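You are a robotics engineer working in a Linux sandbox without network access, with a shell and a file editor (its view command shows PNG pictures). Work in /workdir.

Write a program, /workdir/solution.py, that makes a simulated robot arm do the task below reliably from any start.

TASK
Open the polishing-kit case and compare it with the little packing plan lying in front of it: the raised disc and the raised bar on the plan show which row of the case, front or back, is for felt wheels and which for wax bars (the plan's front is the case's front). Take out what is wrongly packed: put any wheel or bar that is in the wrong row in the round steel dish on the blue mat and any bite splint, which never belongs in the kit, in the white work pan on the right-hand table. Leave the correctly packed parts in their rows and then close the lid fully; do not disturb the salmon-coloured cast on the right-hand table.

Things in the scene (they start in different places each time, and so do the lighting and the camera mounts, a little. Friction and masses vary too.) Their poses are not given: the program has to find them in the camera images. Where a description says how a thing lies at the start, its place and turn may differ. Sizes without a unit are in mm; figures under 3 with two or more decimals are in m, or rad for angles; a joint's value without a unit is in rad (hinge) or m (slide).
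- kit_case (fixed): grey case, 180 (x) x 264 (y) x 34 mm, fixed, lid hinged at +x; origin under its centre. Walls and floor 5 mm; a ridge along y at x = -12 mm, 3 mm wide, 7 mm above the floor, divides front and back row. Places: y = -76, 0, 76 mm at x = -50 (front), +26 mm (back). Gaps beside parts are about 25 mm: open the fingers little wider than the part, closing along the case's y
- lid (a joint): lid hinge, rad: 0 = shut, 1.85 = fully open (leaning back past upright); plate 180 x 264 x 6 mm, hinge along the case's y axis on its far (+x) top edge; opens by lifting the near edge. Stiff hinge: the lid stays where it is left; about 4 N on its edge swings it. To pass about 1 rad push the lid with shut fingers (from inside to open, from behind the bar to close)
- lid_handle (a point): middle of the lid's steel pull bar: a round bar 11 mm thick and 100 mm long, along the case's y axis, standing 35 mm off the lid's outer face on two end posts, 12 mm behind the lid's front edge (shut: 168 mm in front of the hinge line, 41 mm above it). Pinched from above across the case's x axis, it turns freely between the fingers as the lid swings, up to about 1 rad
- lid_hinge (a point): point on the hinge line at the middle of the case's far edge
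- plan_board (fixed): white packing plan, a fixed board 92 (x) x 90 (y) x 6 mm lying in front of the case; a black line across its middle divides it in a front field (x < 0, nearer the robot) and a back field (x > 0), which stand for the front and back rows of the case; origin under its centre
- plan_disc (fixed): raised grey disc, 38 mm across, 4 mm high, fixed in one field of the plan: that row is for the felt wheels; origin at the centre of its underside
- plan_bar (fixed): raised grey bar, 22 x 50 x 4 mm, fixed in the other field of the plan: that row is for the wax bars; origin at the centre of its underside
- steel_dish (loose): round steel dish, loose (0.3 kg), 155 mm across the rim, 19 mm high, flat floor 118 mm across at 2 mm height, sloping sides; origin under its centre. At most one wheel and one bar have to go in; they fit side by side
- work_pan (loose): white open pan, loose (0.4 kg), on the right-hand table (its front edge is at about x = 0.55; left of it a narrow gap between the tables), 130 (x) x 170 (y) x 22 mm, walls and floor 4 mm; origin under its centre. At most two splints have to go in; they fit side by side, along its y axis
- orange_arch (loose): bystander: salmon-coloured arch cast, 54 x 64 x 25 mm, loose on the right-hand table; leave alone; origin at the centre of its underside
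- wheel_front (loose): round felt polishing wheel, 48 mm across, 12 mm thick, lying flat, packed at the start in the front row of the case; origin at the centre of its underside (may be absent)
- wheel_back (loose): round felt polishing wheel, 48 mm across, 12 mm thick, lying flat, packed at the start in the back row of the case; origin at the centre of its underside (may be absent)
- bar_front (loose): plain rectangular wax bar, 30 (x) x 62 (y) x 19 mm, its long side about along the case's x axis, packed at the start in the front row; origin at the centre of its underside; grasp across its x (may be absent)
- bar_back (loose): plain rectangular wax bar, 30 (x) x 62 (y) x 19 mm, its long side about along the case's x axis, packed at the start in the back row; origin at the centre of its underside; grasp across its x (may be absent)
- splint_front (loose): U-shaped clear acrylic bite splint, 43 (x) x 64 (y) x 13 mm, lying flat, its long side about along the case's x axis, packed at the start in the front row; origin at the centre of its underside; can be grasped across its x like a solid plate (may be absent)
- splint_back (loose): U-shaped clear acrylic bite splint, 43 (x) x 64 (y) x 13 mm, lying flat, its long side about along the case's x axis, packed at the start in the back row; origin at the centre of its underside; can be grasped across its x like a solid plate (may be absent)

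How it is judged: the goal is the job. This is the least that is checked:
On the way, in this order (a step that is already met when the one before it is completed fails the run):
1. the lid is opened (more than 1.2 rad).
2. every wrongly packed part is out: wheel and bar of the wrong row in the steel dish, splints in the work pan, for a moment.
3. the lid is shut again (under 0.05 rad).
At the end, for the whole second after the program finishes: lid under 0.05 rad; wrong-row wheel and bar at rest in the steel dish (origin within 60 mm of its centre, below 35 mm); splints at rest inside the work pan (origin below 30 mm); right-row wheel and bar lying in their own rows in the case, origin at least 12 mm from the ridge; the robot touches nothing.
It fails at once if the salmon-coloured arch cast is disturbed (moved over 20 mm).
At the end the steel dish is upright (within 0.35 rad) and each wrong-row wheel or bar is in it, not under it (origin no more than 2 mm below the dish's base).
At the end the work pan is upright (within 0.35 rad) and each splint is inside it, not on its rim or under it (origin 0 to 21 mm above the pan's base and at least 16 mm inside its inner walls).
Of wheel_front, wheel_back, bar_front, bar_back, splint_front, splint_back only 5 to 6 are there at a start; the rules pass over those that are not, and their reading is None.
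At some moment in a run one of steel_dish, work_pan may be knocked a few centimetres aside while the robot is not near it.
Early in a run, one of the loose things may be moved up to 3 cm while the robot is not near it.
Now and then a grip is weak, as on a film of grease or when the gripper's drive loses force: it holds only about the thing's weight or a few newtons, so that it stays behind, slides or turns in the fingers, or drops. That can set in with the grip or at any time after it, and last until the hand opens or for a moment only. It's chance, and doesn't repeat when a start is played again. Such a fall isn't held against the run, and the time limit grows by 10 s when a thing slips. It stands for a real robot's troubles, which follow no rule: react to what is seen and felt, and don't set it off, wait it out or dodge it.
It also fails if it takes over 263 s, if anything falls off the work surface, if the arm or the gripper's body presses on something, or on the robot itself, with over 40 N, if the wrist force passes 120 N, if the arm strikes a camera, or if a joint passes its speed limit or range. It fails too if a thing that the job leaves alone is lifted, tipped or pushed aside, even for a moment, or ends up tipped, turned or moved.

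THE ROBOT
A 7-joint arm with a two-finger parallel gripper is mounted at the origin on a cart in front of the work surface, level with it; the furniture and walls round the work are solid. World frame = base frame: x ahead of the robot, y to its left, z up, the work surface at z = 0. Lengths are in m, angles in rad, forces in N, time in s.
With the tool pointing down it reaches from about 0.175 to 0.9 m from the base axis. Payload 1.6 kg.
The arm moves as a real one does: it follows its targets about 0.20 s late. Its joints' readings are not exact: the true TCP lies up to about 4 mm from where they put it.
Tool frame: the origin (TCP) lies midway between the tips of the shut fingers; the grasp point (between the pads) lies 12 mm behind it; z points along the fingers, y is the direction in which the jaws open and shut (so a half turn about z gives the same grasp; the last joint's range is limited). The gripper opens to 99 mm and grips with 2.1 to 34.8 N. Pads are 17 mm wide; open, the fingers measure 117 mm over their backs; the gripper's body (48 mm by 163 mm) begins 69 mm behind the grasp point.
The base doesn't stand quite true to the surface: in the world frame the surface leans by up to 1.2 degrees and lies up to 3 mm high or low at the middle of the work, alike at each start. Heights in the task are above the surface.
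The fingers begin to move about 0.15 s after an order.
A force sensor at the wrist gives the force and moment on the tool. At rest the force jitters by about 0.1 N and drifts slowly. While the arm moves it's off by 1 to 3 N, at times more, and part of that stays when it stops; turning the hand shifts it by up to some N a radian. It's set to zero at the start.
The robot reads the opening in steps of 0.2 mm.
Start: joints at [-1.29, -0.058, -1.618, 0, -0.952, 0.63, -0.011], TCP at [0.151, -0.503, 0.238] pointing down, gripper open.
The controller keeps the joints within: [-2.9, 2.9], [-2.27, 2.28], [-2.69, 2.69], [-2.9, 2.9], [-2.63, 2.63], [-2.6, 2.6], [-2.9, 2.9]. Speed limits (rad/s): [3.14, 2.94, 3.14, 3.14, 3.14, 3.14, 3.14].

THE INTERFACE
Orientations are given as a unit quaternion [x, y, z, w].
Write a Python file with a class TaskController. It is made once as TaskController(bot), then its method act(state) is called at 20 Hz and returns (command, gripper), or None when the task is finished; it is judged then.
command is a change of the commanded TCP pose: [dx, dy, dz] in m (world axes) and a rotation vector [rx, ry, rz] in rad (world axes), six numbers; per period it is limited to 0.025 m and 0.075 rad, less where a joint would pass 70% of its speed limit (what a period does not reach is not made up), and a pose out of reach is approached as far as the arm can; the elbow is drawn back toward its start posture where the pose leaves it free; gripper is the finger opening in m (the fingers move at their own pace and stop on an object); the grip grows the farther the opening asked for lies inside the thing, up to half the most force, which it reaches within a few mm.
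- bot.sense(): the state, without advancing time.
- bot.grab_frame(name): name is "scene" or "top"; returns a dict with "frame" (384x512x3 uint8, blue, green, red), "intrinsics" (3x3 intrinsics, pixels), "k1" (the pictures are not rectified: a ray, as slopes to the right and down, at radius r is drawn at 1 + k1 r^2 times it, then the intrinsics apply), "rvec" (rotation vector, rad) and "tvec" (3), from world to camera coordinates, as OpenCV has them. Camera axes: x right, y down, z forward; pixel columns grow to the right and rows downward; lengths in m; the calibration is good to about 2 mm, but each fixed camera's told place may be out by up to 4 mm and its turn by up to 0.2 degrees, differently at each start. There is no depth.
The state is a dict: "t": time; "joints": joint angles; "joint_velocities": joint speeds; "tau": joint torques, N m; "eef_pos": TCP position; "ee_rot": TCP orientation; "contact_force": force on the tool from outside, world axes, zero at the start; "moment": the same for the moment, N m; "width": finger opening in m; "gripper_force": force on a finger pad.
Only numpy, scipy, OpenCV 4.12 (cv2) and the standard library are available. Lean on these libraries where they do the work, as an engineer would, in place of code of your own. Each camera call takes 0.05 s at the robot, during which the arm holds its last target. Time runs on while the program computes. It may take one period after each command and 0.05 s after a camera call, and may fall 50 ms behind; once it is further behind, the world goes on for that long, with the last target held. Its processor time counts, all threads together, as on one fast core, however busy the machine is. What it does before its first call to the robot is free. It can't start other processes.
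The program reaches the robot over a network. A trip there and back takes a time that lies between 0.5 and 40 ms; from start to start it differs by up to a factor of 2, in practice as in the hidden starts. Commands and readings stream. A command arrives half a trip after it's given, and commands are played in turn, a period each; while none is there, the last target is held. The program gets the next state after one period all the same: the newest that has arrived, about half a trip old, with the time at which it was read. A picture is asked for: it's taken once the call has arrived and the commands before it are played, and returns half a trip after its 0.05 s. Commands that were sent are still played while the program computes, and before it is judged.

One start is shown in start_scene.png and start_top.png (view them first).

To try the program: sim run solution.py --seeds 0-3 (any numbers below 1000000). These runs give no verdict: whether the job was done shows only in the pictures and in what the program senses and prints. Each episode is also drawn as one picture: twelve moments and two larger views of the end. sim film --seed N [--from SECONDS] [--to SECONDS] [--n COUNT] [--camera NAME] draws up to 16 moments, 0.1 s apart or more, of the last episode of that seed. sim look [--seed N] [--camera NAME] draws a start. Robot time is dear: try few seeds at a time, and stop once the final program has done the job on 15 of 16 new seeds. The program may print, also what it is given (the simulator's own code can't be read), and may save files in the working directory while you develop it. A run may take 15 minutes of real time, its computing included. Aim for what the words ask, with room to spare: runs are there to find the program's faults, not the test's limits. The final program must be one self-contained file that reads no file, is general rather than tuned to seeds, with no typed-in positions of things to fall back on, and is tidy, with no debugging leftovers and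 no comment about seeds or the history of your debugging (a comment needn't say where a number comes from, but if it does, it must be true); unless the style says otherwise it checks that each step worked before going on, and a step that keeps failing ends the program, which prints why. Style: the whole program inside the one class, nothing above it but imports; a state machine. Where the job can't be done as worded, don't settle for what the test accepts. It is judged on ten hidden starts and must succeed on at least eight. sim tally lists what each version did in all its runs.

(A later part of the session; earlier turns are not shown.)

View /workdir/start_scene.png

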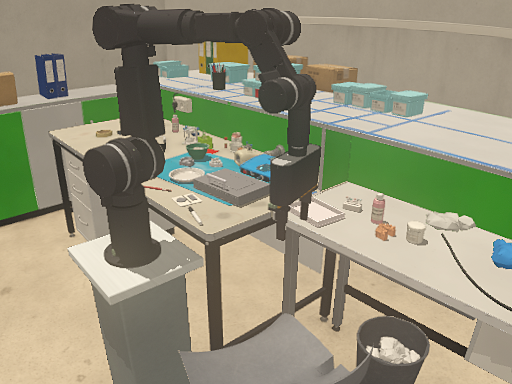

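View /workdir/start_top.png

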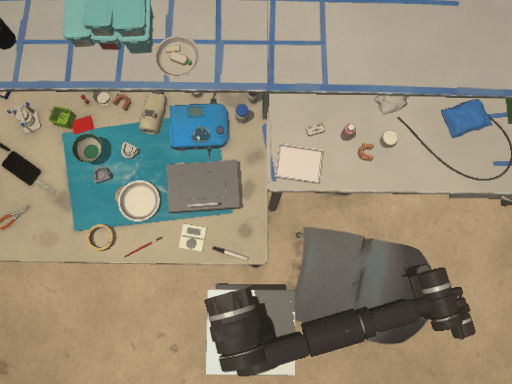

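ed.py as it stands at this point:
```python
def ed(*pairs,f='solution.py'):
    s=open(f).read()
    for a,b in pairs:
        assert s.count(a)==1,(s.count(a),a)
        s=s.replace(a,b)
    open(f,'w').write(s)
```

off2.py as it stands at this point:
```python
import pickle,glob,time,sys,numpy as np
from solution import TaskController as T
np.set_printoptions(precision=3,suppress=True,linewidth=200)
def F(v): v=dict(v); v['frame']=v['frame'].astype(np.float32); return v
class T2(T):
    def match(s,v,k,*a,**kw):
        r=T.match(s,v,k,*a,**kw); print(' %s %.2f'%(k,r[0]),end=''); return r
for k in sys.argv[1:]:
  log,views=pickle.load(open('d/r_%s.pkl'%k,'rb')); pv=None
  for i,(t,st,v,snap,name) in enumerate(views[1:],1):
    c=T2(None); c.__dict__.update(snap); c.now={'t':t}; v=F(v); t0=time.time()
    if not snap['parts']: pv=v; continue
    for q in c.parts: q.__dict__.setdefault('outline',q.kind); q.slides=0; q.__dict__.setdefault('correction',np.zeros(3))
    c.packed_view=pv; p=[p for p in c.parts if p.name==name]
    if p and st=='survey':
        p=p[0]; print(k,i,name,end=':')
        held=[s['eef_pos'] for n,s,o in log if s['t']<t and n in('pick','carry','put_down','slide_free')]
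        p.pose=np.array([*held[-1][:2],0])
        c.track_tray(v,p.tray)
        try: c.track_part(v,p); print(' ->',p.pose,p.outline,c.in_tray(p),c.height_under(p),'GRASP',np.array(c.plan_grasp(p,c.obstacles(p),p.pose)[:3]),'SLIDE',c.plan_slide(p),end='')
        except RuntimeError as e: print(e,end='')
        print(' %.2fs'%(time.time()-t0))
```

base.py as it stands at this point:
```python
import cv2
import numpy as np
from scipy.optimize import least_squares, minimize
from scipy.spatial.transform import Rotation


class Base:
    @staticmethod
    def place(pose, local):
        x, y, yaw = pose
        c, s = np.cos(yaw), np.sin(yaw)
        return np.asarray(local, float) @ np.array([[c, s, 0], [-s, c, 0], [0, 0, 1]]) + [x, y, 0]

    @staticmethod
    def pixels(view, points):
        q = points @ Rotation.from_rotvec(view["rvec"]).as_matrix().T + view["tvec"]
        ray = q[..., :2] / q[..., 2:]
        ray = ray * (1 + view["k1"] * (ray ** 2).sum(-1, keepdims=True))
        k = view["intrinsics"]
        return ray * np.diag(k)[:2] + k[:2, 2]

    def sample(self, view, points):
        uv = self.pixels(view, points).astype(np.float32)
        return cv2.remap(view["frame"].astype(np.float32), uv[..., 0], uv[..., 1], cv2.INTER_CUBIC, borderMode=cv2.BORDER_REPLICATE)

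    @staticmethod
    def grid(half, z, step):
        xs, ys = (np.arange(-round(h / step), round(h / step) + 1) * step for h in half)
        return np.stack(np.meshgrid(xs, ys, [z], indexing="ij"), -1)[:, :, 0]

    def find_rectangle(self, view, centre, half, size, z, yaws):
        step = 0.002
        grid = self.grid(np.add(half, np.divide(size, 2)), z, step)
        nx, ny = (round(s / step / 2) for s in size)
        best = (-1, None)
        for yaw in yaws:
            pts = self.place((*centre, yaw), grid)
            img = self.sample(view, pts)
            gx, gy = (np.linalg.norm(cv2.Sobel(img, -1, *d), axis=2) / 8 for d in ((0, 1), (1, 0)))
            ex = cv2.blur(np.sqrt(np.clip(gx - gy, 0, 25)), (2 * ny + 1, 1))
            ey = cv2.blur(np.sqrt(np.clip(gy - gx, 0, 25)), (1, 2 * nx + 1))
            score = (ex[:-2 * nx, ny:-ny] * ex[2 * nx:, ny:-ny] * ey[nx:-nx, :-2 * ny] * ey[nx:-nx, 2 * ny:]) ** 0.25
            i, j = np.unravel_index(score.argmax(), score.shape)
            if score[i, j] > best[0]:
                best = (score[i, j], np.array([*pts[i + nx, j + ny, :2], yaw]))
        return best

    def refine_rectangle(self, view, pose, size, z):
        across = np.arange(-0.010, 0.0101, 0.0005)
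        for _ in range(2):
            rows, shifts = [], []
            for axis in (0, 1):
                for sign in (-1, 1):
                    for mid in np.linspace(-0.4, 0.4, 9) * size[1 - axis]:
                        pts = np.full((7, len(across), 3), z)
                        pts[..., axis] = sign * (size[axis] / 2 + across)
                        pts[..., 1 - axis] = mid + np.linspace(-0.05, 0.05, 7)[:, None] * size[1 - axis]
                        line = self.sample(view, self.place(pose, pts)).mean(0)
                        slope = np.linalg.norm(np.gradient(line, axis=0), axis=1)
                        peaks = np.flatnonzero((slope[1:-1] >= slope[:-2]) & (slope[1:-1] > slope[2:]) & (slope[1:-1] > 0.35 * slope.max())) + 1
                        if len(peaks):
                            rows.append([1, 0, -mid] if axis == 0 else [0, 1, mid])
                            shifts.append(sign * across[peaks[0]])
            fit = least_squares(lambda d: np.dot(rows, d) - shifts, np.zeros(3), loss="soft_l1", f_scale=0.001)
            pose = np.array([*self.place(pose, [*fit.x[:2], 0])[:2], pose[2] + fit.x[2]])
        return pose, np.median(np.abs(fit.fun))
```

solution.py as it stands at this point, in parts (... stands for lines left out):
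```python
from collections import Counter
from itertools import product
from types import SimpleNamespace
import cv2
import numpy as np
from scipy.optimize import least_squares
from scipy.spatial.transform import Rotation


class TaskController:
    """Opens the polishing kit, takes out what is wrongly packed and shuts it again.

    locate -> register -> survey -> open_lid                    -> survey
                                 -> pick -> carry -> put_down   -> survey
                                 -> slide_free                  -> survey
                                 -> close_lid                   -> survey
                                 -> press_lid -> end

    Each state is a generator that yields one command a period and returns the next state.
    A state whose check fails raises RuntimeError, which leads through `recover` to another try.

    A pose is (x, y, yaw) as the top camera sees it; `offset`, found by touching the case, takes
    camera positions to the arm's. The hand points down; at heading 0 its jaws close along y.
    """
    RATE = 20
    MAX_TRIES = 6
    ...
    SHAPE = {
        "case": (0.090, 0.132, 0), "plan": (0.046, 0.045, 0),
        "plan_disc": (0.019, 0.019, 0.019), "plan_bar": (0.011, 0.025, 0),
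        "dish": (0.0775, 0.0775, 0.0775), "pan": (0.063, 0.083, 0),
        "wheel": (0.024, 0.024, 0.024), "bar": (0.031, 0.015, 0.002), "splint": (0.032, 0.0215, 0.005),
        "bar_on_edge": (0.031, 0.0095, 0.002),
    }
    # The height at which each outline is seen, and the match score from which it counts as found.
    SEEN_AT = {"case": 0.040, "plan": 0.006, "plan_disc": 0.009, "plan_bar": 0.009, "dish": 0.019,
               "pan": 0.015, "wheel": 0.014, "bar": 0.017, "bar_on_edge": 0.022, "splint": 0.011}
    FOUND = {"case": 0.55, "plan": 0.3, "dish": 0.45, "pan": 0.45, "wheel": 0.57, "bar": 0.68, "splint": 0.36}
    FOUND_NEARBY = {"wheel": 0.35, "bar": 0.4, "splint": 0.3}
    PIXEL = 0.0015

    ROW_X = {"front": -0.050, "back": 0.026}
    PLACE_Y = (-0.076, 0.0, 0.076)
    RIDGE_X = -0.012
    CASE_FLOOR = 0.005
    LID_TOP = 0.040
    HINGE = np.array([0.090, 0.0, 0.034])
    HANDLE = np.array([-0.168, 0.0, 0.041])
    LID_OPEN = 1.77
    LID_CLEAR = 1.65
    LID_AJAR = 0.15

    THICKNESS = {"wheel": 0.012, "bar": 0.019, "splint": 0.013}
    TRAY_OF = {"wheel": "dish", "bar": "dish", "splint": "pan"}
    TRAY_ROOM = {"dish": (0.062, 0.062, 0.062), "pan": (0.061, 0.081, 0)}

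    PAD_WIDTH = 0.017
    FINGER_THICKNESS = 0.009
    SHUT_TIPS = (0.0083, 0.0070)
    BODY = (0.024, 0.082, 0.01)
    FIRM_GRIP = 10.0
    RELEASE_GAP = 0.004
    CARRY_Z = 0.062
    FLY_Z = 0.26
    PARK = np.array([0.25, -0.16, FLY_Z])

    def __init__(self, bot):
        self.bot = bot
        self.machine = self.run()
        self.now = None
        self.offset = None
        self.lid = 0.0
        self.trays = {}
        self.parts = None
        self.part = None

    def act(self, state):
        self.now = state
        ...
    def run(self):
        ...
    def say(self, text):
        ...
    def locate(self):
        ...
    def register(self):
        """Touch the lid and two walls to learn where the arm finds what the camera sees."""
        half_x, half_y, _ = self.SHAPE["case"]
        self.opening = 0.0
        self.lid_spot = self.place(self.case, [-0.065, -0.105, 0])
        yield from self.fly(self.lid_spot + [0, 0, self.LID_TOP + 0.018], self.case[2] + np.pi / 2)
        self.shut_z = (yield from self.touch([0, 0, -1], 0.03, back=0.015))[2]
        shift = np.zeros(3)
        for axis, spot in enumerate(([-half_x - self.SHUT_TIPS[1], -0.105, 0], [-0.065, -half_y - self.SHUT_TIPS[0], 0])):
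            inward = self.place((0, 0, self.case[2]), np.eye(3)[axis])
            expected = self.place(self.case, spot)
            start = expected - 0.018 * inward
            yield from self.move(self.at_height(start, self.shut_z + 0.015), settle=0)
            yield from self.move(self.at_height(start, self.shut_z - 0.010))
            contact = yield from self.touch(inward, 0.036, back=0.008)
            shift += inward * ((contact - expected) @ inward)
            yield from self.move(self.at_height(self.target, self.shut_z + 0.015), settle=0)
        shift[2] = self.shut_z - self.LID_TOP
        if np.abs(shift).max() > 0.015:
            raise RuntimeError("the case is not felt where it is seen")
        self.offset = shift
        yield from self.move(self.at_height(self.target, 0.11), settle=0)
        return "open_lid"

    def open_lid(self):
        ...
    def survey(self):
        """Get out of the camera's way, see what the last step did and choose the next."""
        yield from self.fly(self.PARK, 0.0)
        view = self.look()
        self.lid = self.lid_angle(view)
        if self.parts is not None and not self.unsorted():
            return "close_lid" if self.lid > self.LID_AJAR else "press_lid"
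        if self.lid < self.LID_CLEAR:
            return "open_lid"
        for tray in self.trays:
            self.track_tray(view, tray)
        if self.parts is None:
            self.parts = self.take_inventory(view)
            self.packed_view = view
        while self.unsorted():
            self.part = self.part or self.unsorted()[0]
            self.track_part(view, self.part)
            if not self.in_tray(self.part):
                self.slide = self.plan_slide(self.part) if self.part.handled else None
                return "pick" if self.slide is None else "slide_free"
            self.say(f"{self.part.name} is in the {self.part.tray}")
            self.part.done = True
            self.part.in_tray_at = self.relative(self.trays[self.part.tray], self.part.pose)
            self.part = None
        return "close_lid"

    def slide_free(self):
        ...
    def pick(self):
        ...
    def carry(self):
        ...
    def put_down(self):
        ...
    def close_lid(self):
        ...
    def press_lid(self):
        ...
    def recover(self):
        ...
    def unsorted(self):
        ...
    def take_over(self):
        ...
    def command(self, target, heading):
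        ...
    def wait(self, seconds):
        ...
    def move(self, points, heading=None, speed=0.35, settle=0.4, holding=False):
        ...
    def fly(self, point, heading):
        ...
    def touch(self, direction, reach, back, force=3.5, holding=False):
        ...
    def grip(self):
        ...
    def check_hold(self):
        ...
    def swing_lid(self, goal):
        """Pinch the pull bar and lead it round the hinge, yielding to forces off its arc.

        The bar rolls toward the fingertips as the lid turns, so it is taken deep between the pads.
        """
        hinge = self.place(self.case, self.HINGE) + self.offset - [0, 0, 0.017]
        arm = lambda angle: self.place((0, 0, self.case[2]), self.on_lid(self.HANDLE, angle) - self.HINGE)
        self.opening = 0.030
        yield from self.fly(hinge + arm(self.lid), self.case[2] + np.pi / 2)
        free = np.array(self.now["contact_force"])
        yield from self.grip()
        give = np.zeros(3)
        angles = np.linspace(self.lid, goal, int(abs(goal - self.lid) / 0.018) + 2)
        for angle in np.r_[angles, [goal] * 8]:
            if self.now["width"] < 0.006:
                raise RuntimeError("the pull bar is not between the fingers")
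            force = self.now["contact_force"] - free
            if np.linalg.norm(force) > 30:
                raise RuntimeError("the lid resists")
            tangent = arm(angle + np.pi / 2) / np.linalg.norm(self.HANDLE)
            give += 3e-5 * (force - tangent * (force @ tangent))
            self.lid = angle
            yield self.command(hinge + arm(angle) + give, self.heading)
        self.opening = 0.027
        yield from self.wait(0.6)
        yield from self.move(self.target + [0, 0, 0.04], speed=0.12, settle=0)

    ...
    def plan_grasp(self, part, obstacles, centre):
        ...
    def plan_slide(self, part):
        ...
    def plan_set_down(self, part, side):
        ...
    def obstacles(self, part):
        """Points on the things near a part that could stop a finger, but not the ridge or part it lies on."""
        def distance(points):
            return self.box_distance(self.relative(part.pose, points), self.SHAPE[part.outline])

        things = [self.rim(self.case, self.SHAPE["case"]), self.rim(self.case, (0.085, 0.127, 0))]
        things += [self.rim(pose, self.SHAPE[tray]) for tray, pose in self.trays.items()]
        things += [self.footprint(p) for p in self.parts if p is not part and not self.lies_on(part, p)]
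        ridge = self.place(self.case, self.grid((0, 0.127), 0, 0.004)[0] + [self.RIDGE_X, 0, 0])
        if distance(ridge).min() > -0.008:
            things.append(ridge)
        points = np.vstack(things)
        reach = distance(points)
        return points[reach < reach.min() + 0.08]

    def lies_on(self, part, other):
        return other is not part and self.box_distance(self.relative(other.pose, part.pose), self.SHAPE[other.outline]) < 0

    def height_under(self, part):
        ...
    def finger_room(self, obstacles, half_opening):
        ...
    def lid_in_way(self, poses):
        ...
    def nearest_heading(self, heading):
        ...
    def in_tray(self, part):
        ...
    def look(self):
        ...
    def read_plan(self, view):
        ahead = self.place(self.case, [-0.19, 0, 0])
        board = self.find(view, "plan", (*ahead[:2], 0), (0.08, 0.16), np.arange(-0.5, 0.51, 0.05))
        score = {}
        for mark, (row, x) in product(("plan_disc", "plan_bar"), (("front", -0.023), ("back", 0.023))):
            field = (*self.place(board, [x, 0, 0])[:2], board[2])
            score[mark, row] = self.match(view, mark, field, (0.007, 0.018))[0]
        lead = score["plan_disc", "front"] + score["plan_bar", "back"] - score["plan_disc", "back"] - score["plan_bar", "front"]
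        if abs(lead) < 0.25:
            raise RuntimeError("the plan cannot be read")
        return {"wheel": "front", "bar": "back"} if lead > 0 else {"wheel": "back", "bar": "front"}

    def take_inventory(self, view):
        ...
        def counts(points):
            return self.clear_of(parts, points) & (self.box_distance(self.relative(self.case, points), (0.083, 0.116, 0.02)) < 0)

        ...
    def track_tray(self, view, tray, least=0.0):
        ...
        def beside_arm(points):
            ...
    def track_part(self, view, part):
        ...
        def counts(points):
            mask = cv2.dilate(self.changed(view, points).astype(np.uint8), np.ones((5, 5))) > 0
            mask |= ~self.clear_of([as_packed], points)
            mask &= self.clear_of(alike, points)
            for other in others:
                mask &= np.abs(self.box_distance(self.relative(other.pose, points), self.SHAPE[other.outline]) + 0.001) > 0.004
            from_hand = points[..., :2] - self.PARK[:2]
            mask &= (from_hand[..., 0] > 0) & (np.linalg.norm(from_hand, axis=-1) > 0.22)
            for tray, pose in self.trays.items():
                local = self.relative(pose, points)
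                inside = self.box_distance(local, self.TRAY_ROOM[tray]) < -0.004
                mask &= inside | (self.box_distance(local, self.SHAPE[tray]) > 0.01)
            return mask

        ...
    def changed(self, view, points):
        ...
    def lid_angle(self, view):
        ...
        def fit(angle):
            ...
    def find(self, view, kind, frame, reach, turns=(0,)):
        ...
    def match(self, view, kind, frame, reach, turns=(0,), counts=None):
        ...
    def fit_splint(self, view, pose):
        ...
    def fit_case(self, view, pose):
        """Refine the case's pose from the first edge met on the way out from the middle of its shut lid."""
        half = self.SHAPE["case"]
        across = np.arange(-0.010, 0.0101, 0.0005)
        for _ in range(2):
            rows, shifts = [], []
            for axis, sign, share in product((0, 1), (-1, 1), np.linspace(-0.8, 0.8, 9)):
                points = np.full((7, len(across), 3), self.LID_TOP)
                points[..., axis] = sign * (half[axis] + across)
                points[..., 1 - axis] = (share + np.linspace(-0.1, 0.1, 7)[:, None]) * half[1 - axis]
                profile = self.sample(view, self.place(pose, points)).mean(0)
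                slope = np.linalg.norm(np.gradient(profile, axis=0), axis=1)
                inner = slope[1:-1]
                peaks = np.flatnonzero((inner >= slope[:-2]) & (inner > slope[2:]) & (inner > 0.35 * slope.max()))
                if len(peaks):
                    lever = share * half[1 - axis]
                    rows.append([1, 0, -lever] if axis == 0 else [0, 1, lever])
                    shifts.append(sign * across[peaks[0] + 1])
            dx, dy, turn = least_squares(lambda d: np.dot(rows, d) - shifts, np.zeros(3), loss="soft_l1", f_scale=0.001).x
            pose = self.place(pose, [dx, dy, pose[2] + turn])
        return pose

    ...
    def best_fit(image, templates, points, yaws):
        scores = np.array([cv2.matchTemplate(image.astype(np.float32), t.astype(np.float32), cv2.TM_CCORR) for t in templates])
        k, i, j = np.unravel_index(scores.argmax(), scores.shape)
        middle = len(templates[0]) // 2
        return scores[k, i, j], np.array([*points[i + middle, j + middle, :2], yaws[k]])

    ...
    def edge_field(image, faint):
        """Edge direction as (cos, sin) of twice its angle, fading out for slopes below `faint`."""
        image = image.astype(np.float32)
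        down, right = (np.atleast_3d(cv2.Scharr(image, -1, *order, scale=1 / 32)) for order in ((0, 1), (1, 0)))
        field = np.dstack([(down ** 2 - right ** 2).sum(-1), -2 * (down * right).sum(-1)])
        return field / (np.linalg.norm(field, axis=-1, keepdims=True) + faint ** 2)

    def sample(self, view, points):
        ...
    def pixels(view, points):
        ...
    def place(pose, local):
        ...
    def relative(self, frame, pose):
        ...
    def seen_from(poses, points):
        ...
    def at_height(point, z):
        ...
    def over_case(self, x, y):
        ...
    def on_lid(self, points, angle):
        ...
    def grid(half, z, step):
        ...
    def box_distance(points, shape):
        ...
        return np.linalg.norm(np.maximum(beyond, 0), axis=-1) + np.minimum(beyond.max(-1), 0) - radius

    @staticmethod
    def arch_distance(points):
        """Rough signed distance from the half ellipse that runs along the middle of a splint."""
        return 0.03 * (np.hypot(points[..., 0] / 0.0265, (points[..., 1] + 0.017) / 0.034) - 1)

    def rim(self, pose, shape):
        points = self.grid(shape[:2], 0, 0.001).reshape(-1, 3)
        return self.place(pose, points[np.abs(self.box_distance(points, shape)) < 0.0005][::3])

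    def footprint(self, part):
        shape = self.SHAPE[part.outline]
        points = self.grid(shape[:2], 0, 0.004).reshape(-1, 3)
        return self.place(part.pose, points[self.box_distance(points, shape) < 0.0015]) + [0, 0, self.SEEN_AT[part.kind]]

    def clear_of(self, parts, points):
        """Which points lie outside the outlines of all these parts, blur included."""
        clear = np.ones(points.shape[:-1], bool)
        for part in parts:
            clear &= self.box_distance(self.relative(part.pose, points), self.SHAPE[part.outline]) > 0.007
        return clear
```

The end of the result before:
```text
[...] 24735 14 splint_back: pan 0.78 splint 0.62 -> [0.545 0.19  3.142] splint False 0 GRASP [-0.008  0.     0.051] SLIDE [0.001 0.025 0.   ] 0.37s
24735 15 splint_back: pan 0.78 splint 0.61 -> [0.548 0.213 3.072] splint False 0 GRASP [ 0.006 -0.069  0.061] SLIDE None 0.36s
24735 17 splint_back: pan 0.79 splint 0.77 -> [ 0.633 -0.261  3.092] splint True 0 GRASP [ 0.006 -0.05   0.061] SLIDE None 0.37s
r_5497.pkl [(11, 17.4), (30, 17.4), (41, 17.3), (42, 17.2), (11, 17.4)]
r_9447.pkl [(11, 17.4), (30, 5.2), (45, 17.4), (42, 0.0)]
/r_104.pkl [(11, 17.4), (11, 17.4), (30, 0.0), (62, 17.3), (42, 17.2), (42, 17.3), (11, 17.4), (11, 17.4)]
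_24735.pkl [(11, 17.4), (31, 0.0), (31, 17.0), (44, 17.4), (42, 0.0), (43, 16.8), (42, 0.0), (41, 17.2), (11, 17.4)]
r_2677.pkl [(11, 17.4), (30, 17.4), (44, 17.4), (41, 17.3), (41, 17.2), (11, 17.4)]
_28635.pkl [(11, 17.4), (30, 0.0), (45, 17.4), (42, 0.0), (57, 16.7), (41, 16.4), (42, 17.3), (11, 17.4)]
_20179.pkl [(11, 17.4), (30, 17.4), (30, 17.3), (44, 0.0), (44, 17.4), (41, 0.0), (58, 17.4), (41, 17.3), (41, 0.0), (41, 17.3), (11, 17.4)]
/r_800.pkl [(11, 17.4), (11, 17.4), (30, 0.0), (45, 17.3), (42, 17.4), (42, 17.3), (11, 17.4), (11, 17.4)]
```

```bash
cd /workdir; python3 - <<'E'
from ed import ed
ed(('''        self.part = None

    def act''','''        self.part = None
        self.slide = None

    def act'''),
('''    locate -> register -> survey -> open_lid                    -> survey
                                 -> pick -> carry -> put_down   -> survey
                                 -> slide_free                  -> survey
                                 -> close_lid                   -> survey
                                 -> press_lid -> end
''','''    locate -> register -> open_lid -> survey -> pick -> carry -> put_down -> survey
                                             -> slide_free                -> survey
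                                             -> open_lid, close_lid       -> survey
                                             -> press_lid -> end
'''),
('''        for axis, spot in enumerate(([-half_x - self.SHUT_TIPS[1], -0.105, 0], [-0.065, -half_y - self.SHUT_TIPS[0], 0])):
''','''        at_walls = ([-half_x - self.SHUT_TIPS[1], -0.105, 0], [-0.065, -half_y - self.SHUT_TIPS[0], 0])
        for axis, spot in enumerate(at_walls):
'''),
('''        lead = score["plan_disc", "front"] + score["plan_bar", "back"] - score["plan_disc", "back"] - score["plan_bar", "front"]
''','''        lead = (score["plan_disc", "front"] + score["plan_bar", "back"]
                - score["plan_disc", "back"] - score["plan_bar", "front"])
'''),
('''            return self.clear_of(parts, points) & (self.box_distance(self.relative(self.case, points), (0.083, 0.116, 0.02)) < 0)
''','''            on_floor = self.box_distance(self.relative(self.case, points), (0.083, 0.116, 0.02)) < 0
            return on_floor & self.clear_of(parts, points)
'''),
('''                mask &= np.abs(self.box_distance(self.relative(other.pose, points), self.SHAPE[other.outline]) + 0.001) > 0.004
''','''                mask &= np.abs(self.distance_from(other, points) + 0.001) > 0.004
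'''),
('''            clear &= self.box_distance(self.relative(part.pose, points), self.SHAPE[part.outline]) > 0.007
''','''            clear &= self.distance_from(part, points) > 0.007
'''),
('''    def rim(self''','''    def distance_from(self, part, points):
        return self.box_distance(self.relative(part.pose, points), self.SHAPE[part.outline])

    def rim(self'''),
('''        def distance(points):
            return self.box_distance(self.relative(part.pose, points), self.SHAPE[part.outline])

''',''),
('if distance(ridge).min()','if self.distance_from(part, ridge).min()'),('reach = distance(points)','reach = self.distance_from(part, points)'),
('self.box_distance(self.relative(other.pose, part.pose), self.SHAPE[other.outline]) < 0','self.distance_from(other, part.pose) < 0'),
('''        arm = lambda angle: self.place((0, 0, self.case[2]), self.on_lid(self.HANDLE, angle) - self.HINGE)
''','''
        def arm(angle):
            return self.place((0, 0, self.case[2]), self.on_lid(self.HANDLE, angle) - self.HINGE)

'''),
('''            dx, dy, turn = least_squares(lambda d: np.dot(rows, d) - shifts, np.zeros(3), loss="soft_l1", f_scale=0.001).x
''','''            fit = least_squares(lambda d: np.dot(rows, d) - shifts, np.zeros(3), loss="soft_l1", f_scale=0.001)
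            dx, dy, turn = fit.x
'''),
('''        scores = np.array([cv2.matchTemplate(image.astype(np.float32), t.astype(np.float32), cv2.TM_CCORR) for t in templates])
''','''        image = image.astype(np.float32)
        scores = np.array([cv2.matchTemplate(image, t.astype(np.float32), cv2.TM_CCORR) for t in templates])
'''),
('''        return self.place(part.pose, points[self.box_distance(points, shape) < 0.0015]) + [0, 0, self.SEEN_AT[part.kind]]
''','''        inside = points[self.box_distance(points, shape) < 0.0015]
        return self.place(part.pose, inside) + [0, 0, self.SEEN_AT[part.outline]]
'''),
('''    SHUT_TIPS = (0.0083, 0.0070)
''','''    SHUT_TIPS = (0.0083, 0.0070)  # half size of the shut fingertips across and along the jaws' travel
'''),
('''    # The height at which each outline is seen, and the match score from which it counts as found.
''','''    # The height at which each outline is seen, and the match score from which it counts as found:
    # on its own, or, for a part that has been moved, near where it was last.
'''))
E
awk 'length>120{print FILENAME": "FNR": "length}' solution.py; python3 off2.py 9447 | head -3 | cut -c1-150; sed -n 158,215p solution.py; sim run solution.py --seeds 100-103
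```

```text
solution.py: 460: 121
9447 3 bar_front: dish 0.91 bar 0.88 bar_on_edge 0.74 -> [0.488 0.469 0.   ] bar True 0 GRASP [0.013 0.    0.056] SLIDE None 0.29s
9447 5 wheel_back: dish 0.92 wheel 0.63 -> [0.477 0.509 1.451] wheel True 0 GRASP [ 0.01  -1.298  0.068] SLIDE None 0.11s
9447 7 splint_front: pan 0.74 splint 0.49 -> [0.5   0.224 3.072] splint False 0 GRASP [-0.002 -0.069  0.051] SLIDE [0.015 0.02  0.   ] 0.36s
        for tray in self.trays:
            self.track_tray(view, tray)
        if self.parts is None:
            self.parts = self.take_inventory(view)
            self.packed_view = view
        while self.unsorted():
            self.part = self.part or self.unsorted()[0]
            self.track_part(view, self.part)
            if not self.in_tray(self.part):
                self.slide = self.plan_slide(self.part) if self.part.handled else None
                return "pick" if self.slide is None else "slide_free"
            self.say(f"{self.part.name} is in the {self.part.tray}")
            self.part.done = True
            self.part.in_tray_at = self.relative(self.trays[self.part.tray], self.part.pose)
            self.part = None
        return "close_lid"

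    def slide_free(self):
        """Draw a part that has fallen against something into the open, with the fingertips on top of it."""
        part = self.part
        part.slides += 1
        self.opening = 0.0
        yield from self.fly(self.at_height(part.pose + self.offset, self.CARRY_Z), self.case[2])
        free = self.now["contact_force"][2]
        yield from self.touch([0, 0, -1], 0.075, back=-0.0005)
        periods = round(np.linalg.norm(self.slide) / 0.02 * self.RATE)
        for _ in range(periods):
            rise = 3e-5 * (self.now["contact_force"][2] - free - 5.0)
            yield self.command(self.target + self.slide / periods + [0, 0, rise], self.heading)
        yield from self.wait(0.25)
        yield from self.move(self.at_height(self.target, self.CARRY_Z), speed=0.12, settle=0)
        return "survey"

    def pick(self):
        """Feel for the floor with a finger on each side of the part, grip and lift."""
        part = self.part
        _, heading, self.opening, part.held_shape = self.plan_grasp(part, self.obstacles(part), part.pose)
        spot = part.pose + self.offset
        floor = self.offset[2] + self.CASE_FLOOR + self.height_under(part)
        above = self.CARRY_Z if part.handled else 0.036
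        yield from self.fly(self.at_height(spot, above), heading)
        for side_step in (0.006, -0.006, 0, None):
            contact = yield from self.touch([0, 0, -1], 0.075, back=0.002)
            if contact[2] < floor + 0.007 or side_step is None:
                break
            above = contact[2] + 0.012
            yield from self.move(self.at_height(self.target, above), settle=0)
            yield from self.move(self.place((*spot[:2], heading), [0, side_step, above]))
        if contact[2] >= floor + 0.007 and not part.handled:
            part.handled = True
            raise RuntimeError(f"the fingers do not get down beside {part.name}")
        if self.height_under(part):
            yield from self.move(self.at_height(self.target, max(self.target[2], floor + 0.003)))
        part.handled = True
        part.in_tray_at = None
        yield from self.grip()
        if self.now["width"] < 0.008:
            part.misses += 1
seed 100: ran (102.87 s, 1.88 s of it while the program computed)
  peaks (forces smoothed over 0.04 s; joint_speed as a share of its limit): {'wrist_N': 25.68, 'joint_speed': 0.39}
  printed:
    [  0.1 s] plan: wheels back, bars front
    [ 27.1 s] the pan has moved by 44 mm
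    [ 27.1 s] in the case: bar_front, bar_back (wrong), wheel_front (wrong), wheel_back, splint_front (wrong)
    [ 44.9 s] bar_back is in the dish
    [ 64.2 s] wheel_front is in the dish
    [ 81.9 s] splint_front is in the pan
    [101.5 s] done: the wrongly packed parts are out and the lid is shut
seed 101: ran (99.89 s, 1.82 s of it while the program computed)
  peaks (forces smoothed over 0.04 s; joint_speed as a share of its limit): {'wrist_N': 24.58, 'joint_speed': 0.39}
  printed:
    [  0.1 s] plan: wheels back, bars front
    [ 26.9 s] in the case: bar_front, wheel_front (wrong), wheel_back, splint_front (wrong), splint_back (wrong)
    [ 34.1 s] the dish has moved by 42 mm
    [ 44.1 s] wheel_front is in the dish
    [ 60.6 s] splint_front is in the pan
    [ 78.3 s] splint_back is in the pan
    [ 98.6 s] done: the wrongly packed parts are out and the lid is shut
seed 102: ran (101.09 s, 1.81 s of it while the program computed)
  peaks (forces smoothed over 0.04 s; joint_speed as a share of its limit): {'wrist_N': 26.2, 'joint_speed': 0.38}
  printed:
    [  0.1 s] plan: wheels back, bars front
    [ 26.1 s] the pan has moved by 46 mm
    [ 26.1 s] in the case: bar_front, bar_back (wrong), wheel_front (wrong), wheel_back, splint_back (wrong)
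    [ 43.6 s] bar_back is in the dish
    [ 62.9 s] wheel_front is in the dish
    [ 79.8 s] splint_back is in the pan
    [ 99.8 s] done: the wrongly packed parts are out and the lid is shut
seed 103: ran (103.13 s, 2.04 s of it while the program computed)
  peaks (forces smoothed over 0.04 s; joint_speed as a share of its limit): {'wrist_N': 25.67, 'joint_speed': 0.38}
  printed:
    [  0.1 s] plan: wheels front, bars back
    [ 26.4 s] the pan has moved by 41 mm
    [ 26.4 s] in the case: bar_front (wrong), bar_back, wheel_front, splint_front (wrong), splint_back (wrong)
    [ 44.4 s] bar_front is in the dish
    [ 62.9 s] splint_front is in the pan
    [ 81.2 s] splint_back is in the pan
    [101.8 s] done: the wrongly packed parts are out and the lid is shut
seed 100 drawn, picture: /workdir/pics/film_28_100.png
seed 101 drawn, picture: /workdir/pics/film_28_101.png
seed 102 drawn, picture: /workdir/pics/film_28_102.png
seed 103 drawn, picture: /workdir/pics/film_28_103.png
4 run
```

```bash
cd /workdir; sim film --seed 100 --from 26 --to 82 --n 2 --camera top; ls -t pics | head -2; python3 -c "
import cv2,glob,os
f=max(glob.glob('pics/*'),key=os.path.getmtime); print(f,cv2.imread(f).shape); cv2.imwrite('a.png',cv2.imread(f))"; sim tally | tail -4
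```

View /workdir/a.png

```text
picture: /workdir/pics/part_0_100.png
part_0_100.png
film_28_103.png
pics/part_0_100.png (450, 1200, 3)
version 7, dbg.py: 2 runs, on seeds 2,6; peak wrist force 37 N, highest fall 46 mm, largest shift of a thing to be left alone 0 mm
version 8, dbg.py: 2 runs, on seeds 2,6; peak wrist force 26 N, highest fall 452 mm, largest shift of a thing to be left alone 0 mm
version 9, dbg.py: 3 runs, on seeds 2,7-8; peak wrist force 26 N, highest fall 26 mm, largest shift of a thing to be left alone 0 mm
version 10, solution.py as it stands: 4 runs, on seeds 100-103; peak wrist force 26 N, highest fall 0 mm, largest shift of a thing to be left alone 2 mm
```

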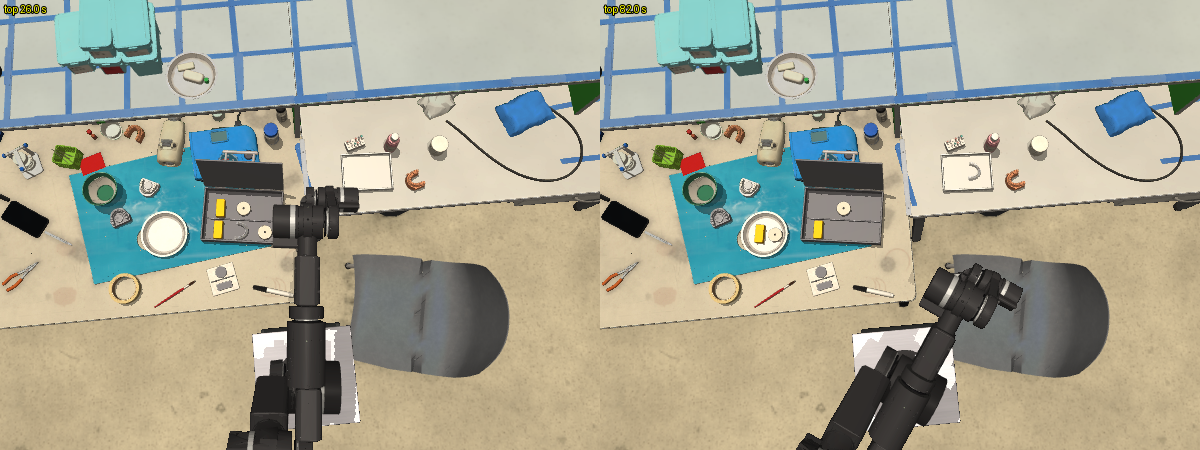

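```bash
cd /workdir; cat > ver.py <<'E'
import sys,subprocess,cv2,numpy as np,re
def two(seed,a,b,cam='top'):
    o=subprocess.run(['sim','film','--seed',seed,'--from',str(a),'--to',str(b),'--n','2','--camera',cam],capture_output=True,text=True).stdout
    im=cv2.imread(re.search(r'/\S+png',o).group()); return im[:,:600],im[:,600:]
rows=[]
for a in sys.argv[1:]:
    s,t1,t2,t3=a.split(':')
    A,B=two(s,t1,t2); Z,E=two(s,0.1,t3)
    cr=lambda i:cv2.resize(i[140:305,115:465],None,fx=1.8,fy=1.8,interpolation=cv2.INTER_CUBIC)
    r=np.hstack([cr(A),cr(B),cr(E)]); cv2.putText(r,s,(5,20),0,.7,(0,0,255),2); rows.append(r)
    def arch(i):
        i=i.astype(float); m=(i[...,2]-i[...,1]>35)&(i[...,1]-i[...,0]>12); m[:150]=0; m[215:]=0; m[:,:350]=0; m[:,480:]=0
        return np.argwhere(m).mean(0).round(2)
    print(s,arch(Z),arch(A),arch(B),arch(E))
cv2.imwrite('a.png',np.vstack(rows))
E
python3 ver.py 100:27.1:81.9:102.8 101:26.9:78.3:99.8 102:26.1:79.8:101 103:26.4:81.2:103
```

View /workdir/a.png

```text
100 [179.97 413.53] [179.97 413.53] [179.97 413.53] [179.97 413.53]
101 [186.39 415.33] [186.39 415.33] [186.39 415.33] [186.39 415.33]
102 [176.58 419.51] [176.58 419.51] [176.58 419.51] [176.58 419.51]
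103 [186.27 414.54] [186.06 415.32] [186.06 415.32] [186.06 415.32]
```

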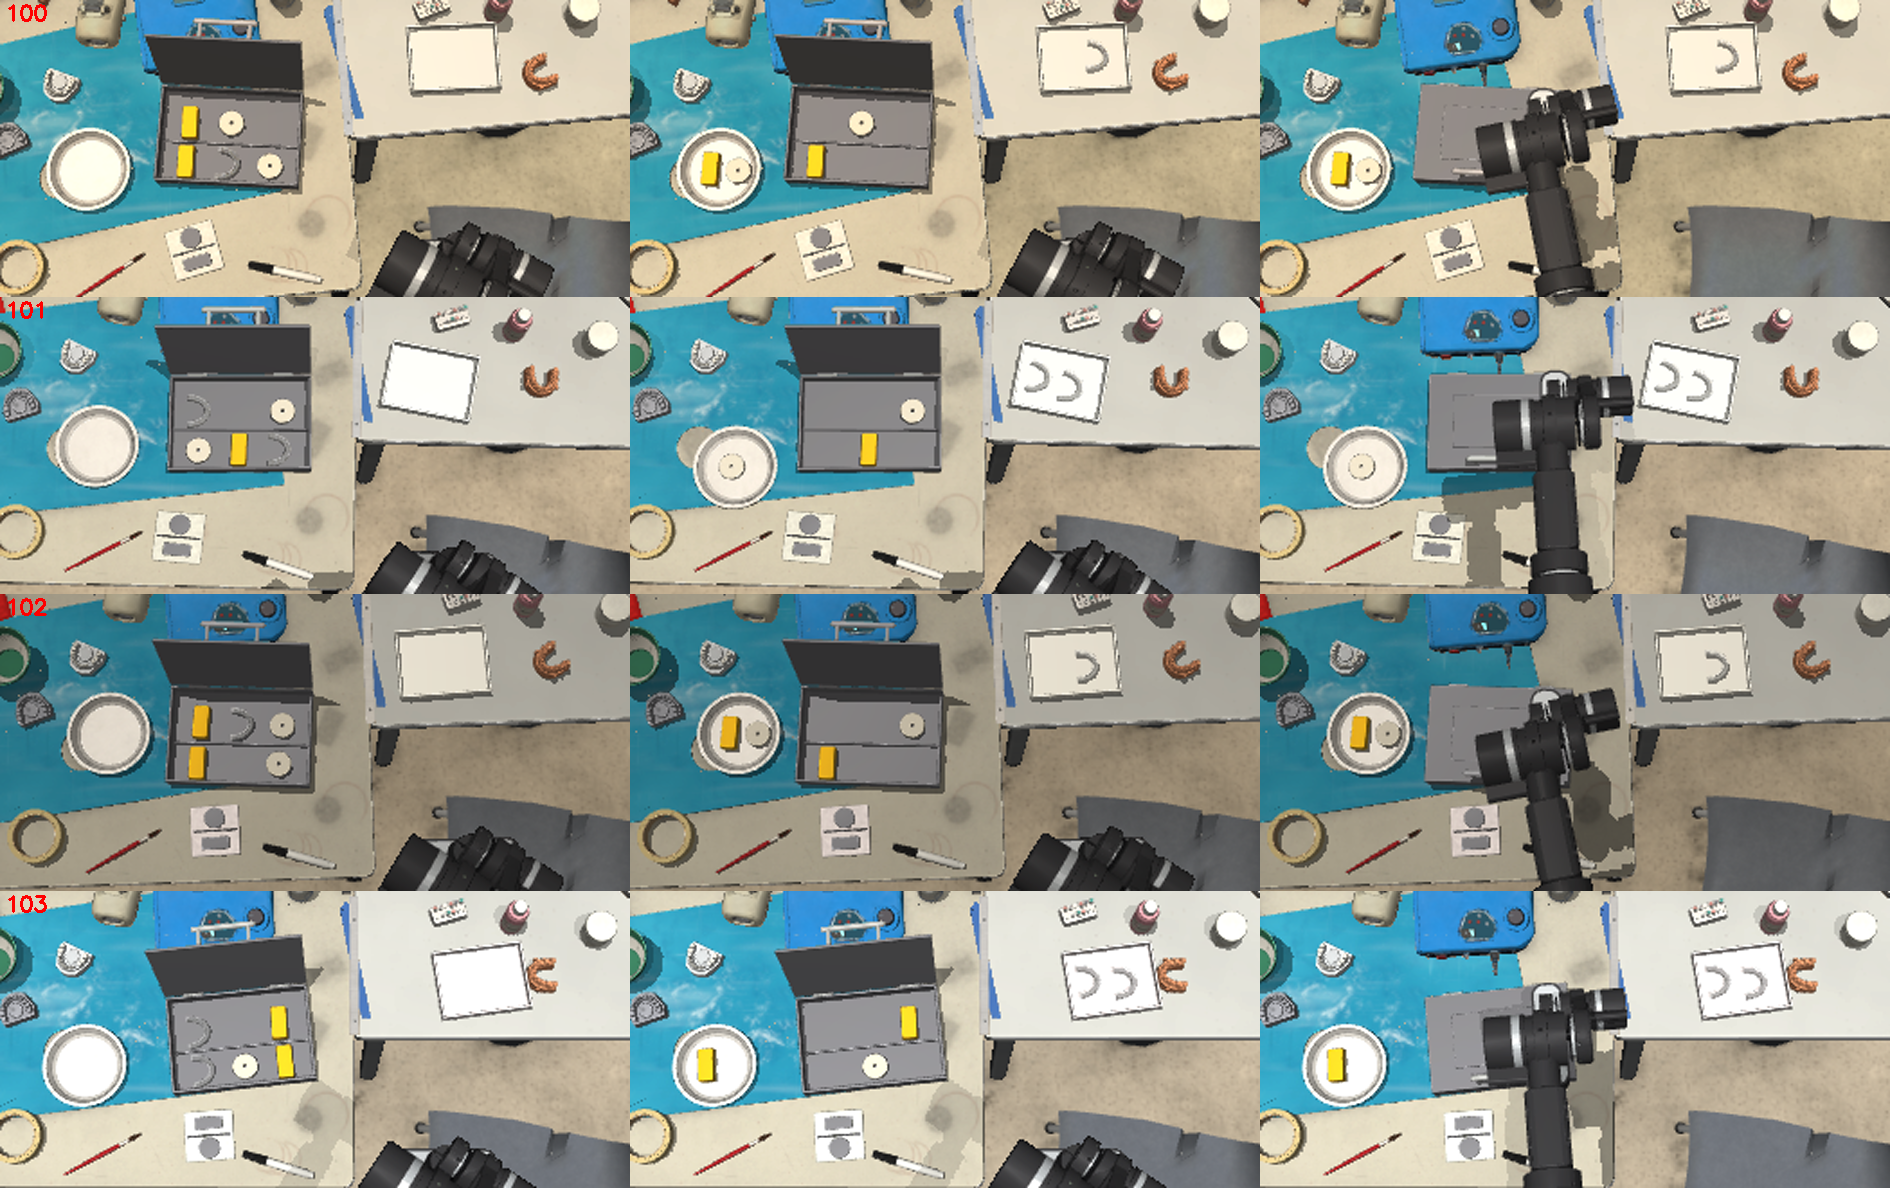

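```bash
cd /workdir; cat > args.py <<'E'
import re,sys
for b in re.split(r'(?m)^(?=seed \d+: )',open(sys.argv[1]).read())[1:]:
    s,T=re.match(r'seed (\d+): \w+ \(([\d.]+)',b).groups()
    t=[m for m in re.findall(r'\[ *([\d.]+) s\] (?:in the case|\w+ is in)',b)] or ['1']
    print('%s:%s:%s:%.1f'%(s,t[0],t[-1],float(T)-.1),end=' ')
E
sim run solution.py --seeds 104-109 > r2.txt; grep -v drawn r2.txt; python3 ver.py $(python3 args.py r2.txt)
```

View /workdir/a.png

```text
seed 104: ran (102.23 s, 1.81 s of it while the program computed)
  peaks (forces smoothed over 0.04 s; joint_speed as a share of its limit): {'wrist_N': 26.12, 'joint_speed': 0.38}
  printed:
    [  0.1 s] plan: wheels front, bars back
    [ 26.9 s] in the case: bar_front (wrong), bar_back, wheel_front, wheel_back (wrong), splint_back (wrong)
    [ 34.0 s] the dish has moved by 49 mm
    [ 44.7 s] bar_front is in the dish
    [ 64.0 s] wheel_back is in the dish
    [ 81.1 s] splint_back is in the pan
    [100.9 s] done: the wrongly packed parts are out and the lid is shut
seed 105: ran (120.42 s, 2.19 s of it while the program computed)
  peaks (forces smoothed over 0.04 s; joint_speed as a share of its limit): {'wrist_N': 25.59, 'joint_speed': 0.4}
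  printed:
    [  0.1 s] plan: wheels back, bars front
    [ 26.2 s] in the case: bar_front, bar_back (wrong), wheel_front (wrong), splint_front (wrong), splint_back (wrong)
    [ 33.2 s] the dish has moved by 46 mm
    [ 44.7 s] bar_back is in the dish
    [ 64.1 s] wheel_front is in the dish
    [ 81.7 s] splint_front is in the pan
    [ 99.0 s] splint_back is in the pan
    [119.1 s] done: the wrongly packed parts are out and the lid is shut
seed 106: ran (147.02 s, 2.81 s of it while the program computed)
  peaks (forces smoothed over 0.04 s; joint_speed as a share of its limit): {'wrist_N': 25.0, 'joint_speed': 0.39}
  printed:
    [  0.1 s] plan: wheels back, bars front
    [ 27.1 s] in the case: bar_front, bar_back (wrong), wheel_front (wrong), wheel_back, splint_front (wrong), splint_back (wrong)
    [ 33.2 s] the grip is weak (8.7 N)
    [ 46.8 s] the dish has moved by 53 mm
    [ 46.8 s] bar_back is in the dish
    [ 66.7 s] wheel_front is in the dish
    [ 83.9 s] splint_front is in the pan
    [ 90.8 s] pick: splint_back slipped out of the fingers
    [125.6 s] splint_back is in the pan
    [145.7 s] done: the wrongly packed parts are out and the lid is shut
seed 107: ran (120.23 s, 2.19 s of it while the program computed)
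  peaks (forces smoothed over 0.04 s; joint_speed as a share of its limit): {'wrist_N': 24.83, 'joint_speed': 0.38}
  printed:
    [  0.1 s] plan: wheels front, bars back
    [ 27.2 s] in the case: bar_front (wrong), bar_back, wheel_front, wheel_back (wrong), splint_front (wrong), splint_back (wrong)
    [ 44.7 s] bar_front is in the dish
    [ 63.7 s] the dish has moved by 27 mm
    [ 63.7 s] wheel_back is in the dish
    [ 81.4 s] splint_front is in the pan
    [ 98.3 s] splint_back is in the pan
    [118.9 s] done: the wrongly packed parts are out and the lid is shut
seed 108: ran (114.22 s, 2.34 s of it while the program computed)
  peaks (forces smoothed over 0.04 s; joint_speed as a share of its limit): {'wrist_N': 25.22, 'joint_speed': 0.4}
  printed:
    [  0.1 s] plan: wheels front, bars back
    [ 27.1 s] in the case: bar_front (wrong), bar_back, wheel_front, splint_front (wrong), splint_back (wrong)
    [ 44.5 s] bar_front is in the dish
    [ 51.6 s] pick: splint_front slipped out of the fingers
    [ 55.1 s] the dish has moved by 29 mm
    [ 75.1 s] splint_front is in the pan
    [ 92.8 s] splint_back is in the pan
    [112.9 s] done: the wrongly packed parts are out and the lid is shut
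seed 109: ran (119.24 s, 2.23 s of it while the program computed)
  peaks (forces smoothed over 0.04 s; joint_speed as a share of its limit): {'wrist_N': 26.35, 'joint_speed': 0.38}
  printed:
    [  0.1 s] plan: wheels back, bars front
    [ 27.4 s] the pan has moved by 29 mm
    [ 27.4 s] in the case: bar_front, bar_back (wrong), wheel_front (wrong), wheel_back, splint_front (wrong), splint_back (wrong)
    [ 45.3 s] bar_back is in the dish
    [ 64.1 s] wheel_front is in the dish
    [ 81.2 s] splint_front is in the pan
    [ 97.9 s] splint_back is in the pan
    [117.9 s] done: the wrongly packed parts are out and the lid is shut
6 run
104 [171.07 433.16] [171.07 433.16] [171.07 433.16] [171.07 433.16]
105 [190.11 431.1 ] [190.11 431.1 ] [190.11 431.1 ] [190.11 431.1 ]
106 [186.93 415.9 ] [187.67 415.56] [187.67 415.58] [187.51 415.11]
107 [175.39 427.12] [175.39 427.12] [175.39 427.12] [175.39 427.12]
108 [191.05 442.56] [191.05 442.56] [191.05 442.56] [191.05 442.56]
109 [185.86 427.29] [185.86 427.29] [185.86 427.29] [185.86 427.29]
```

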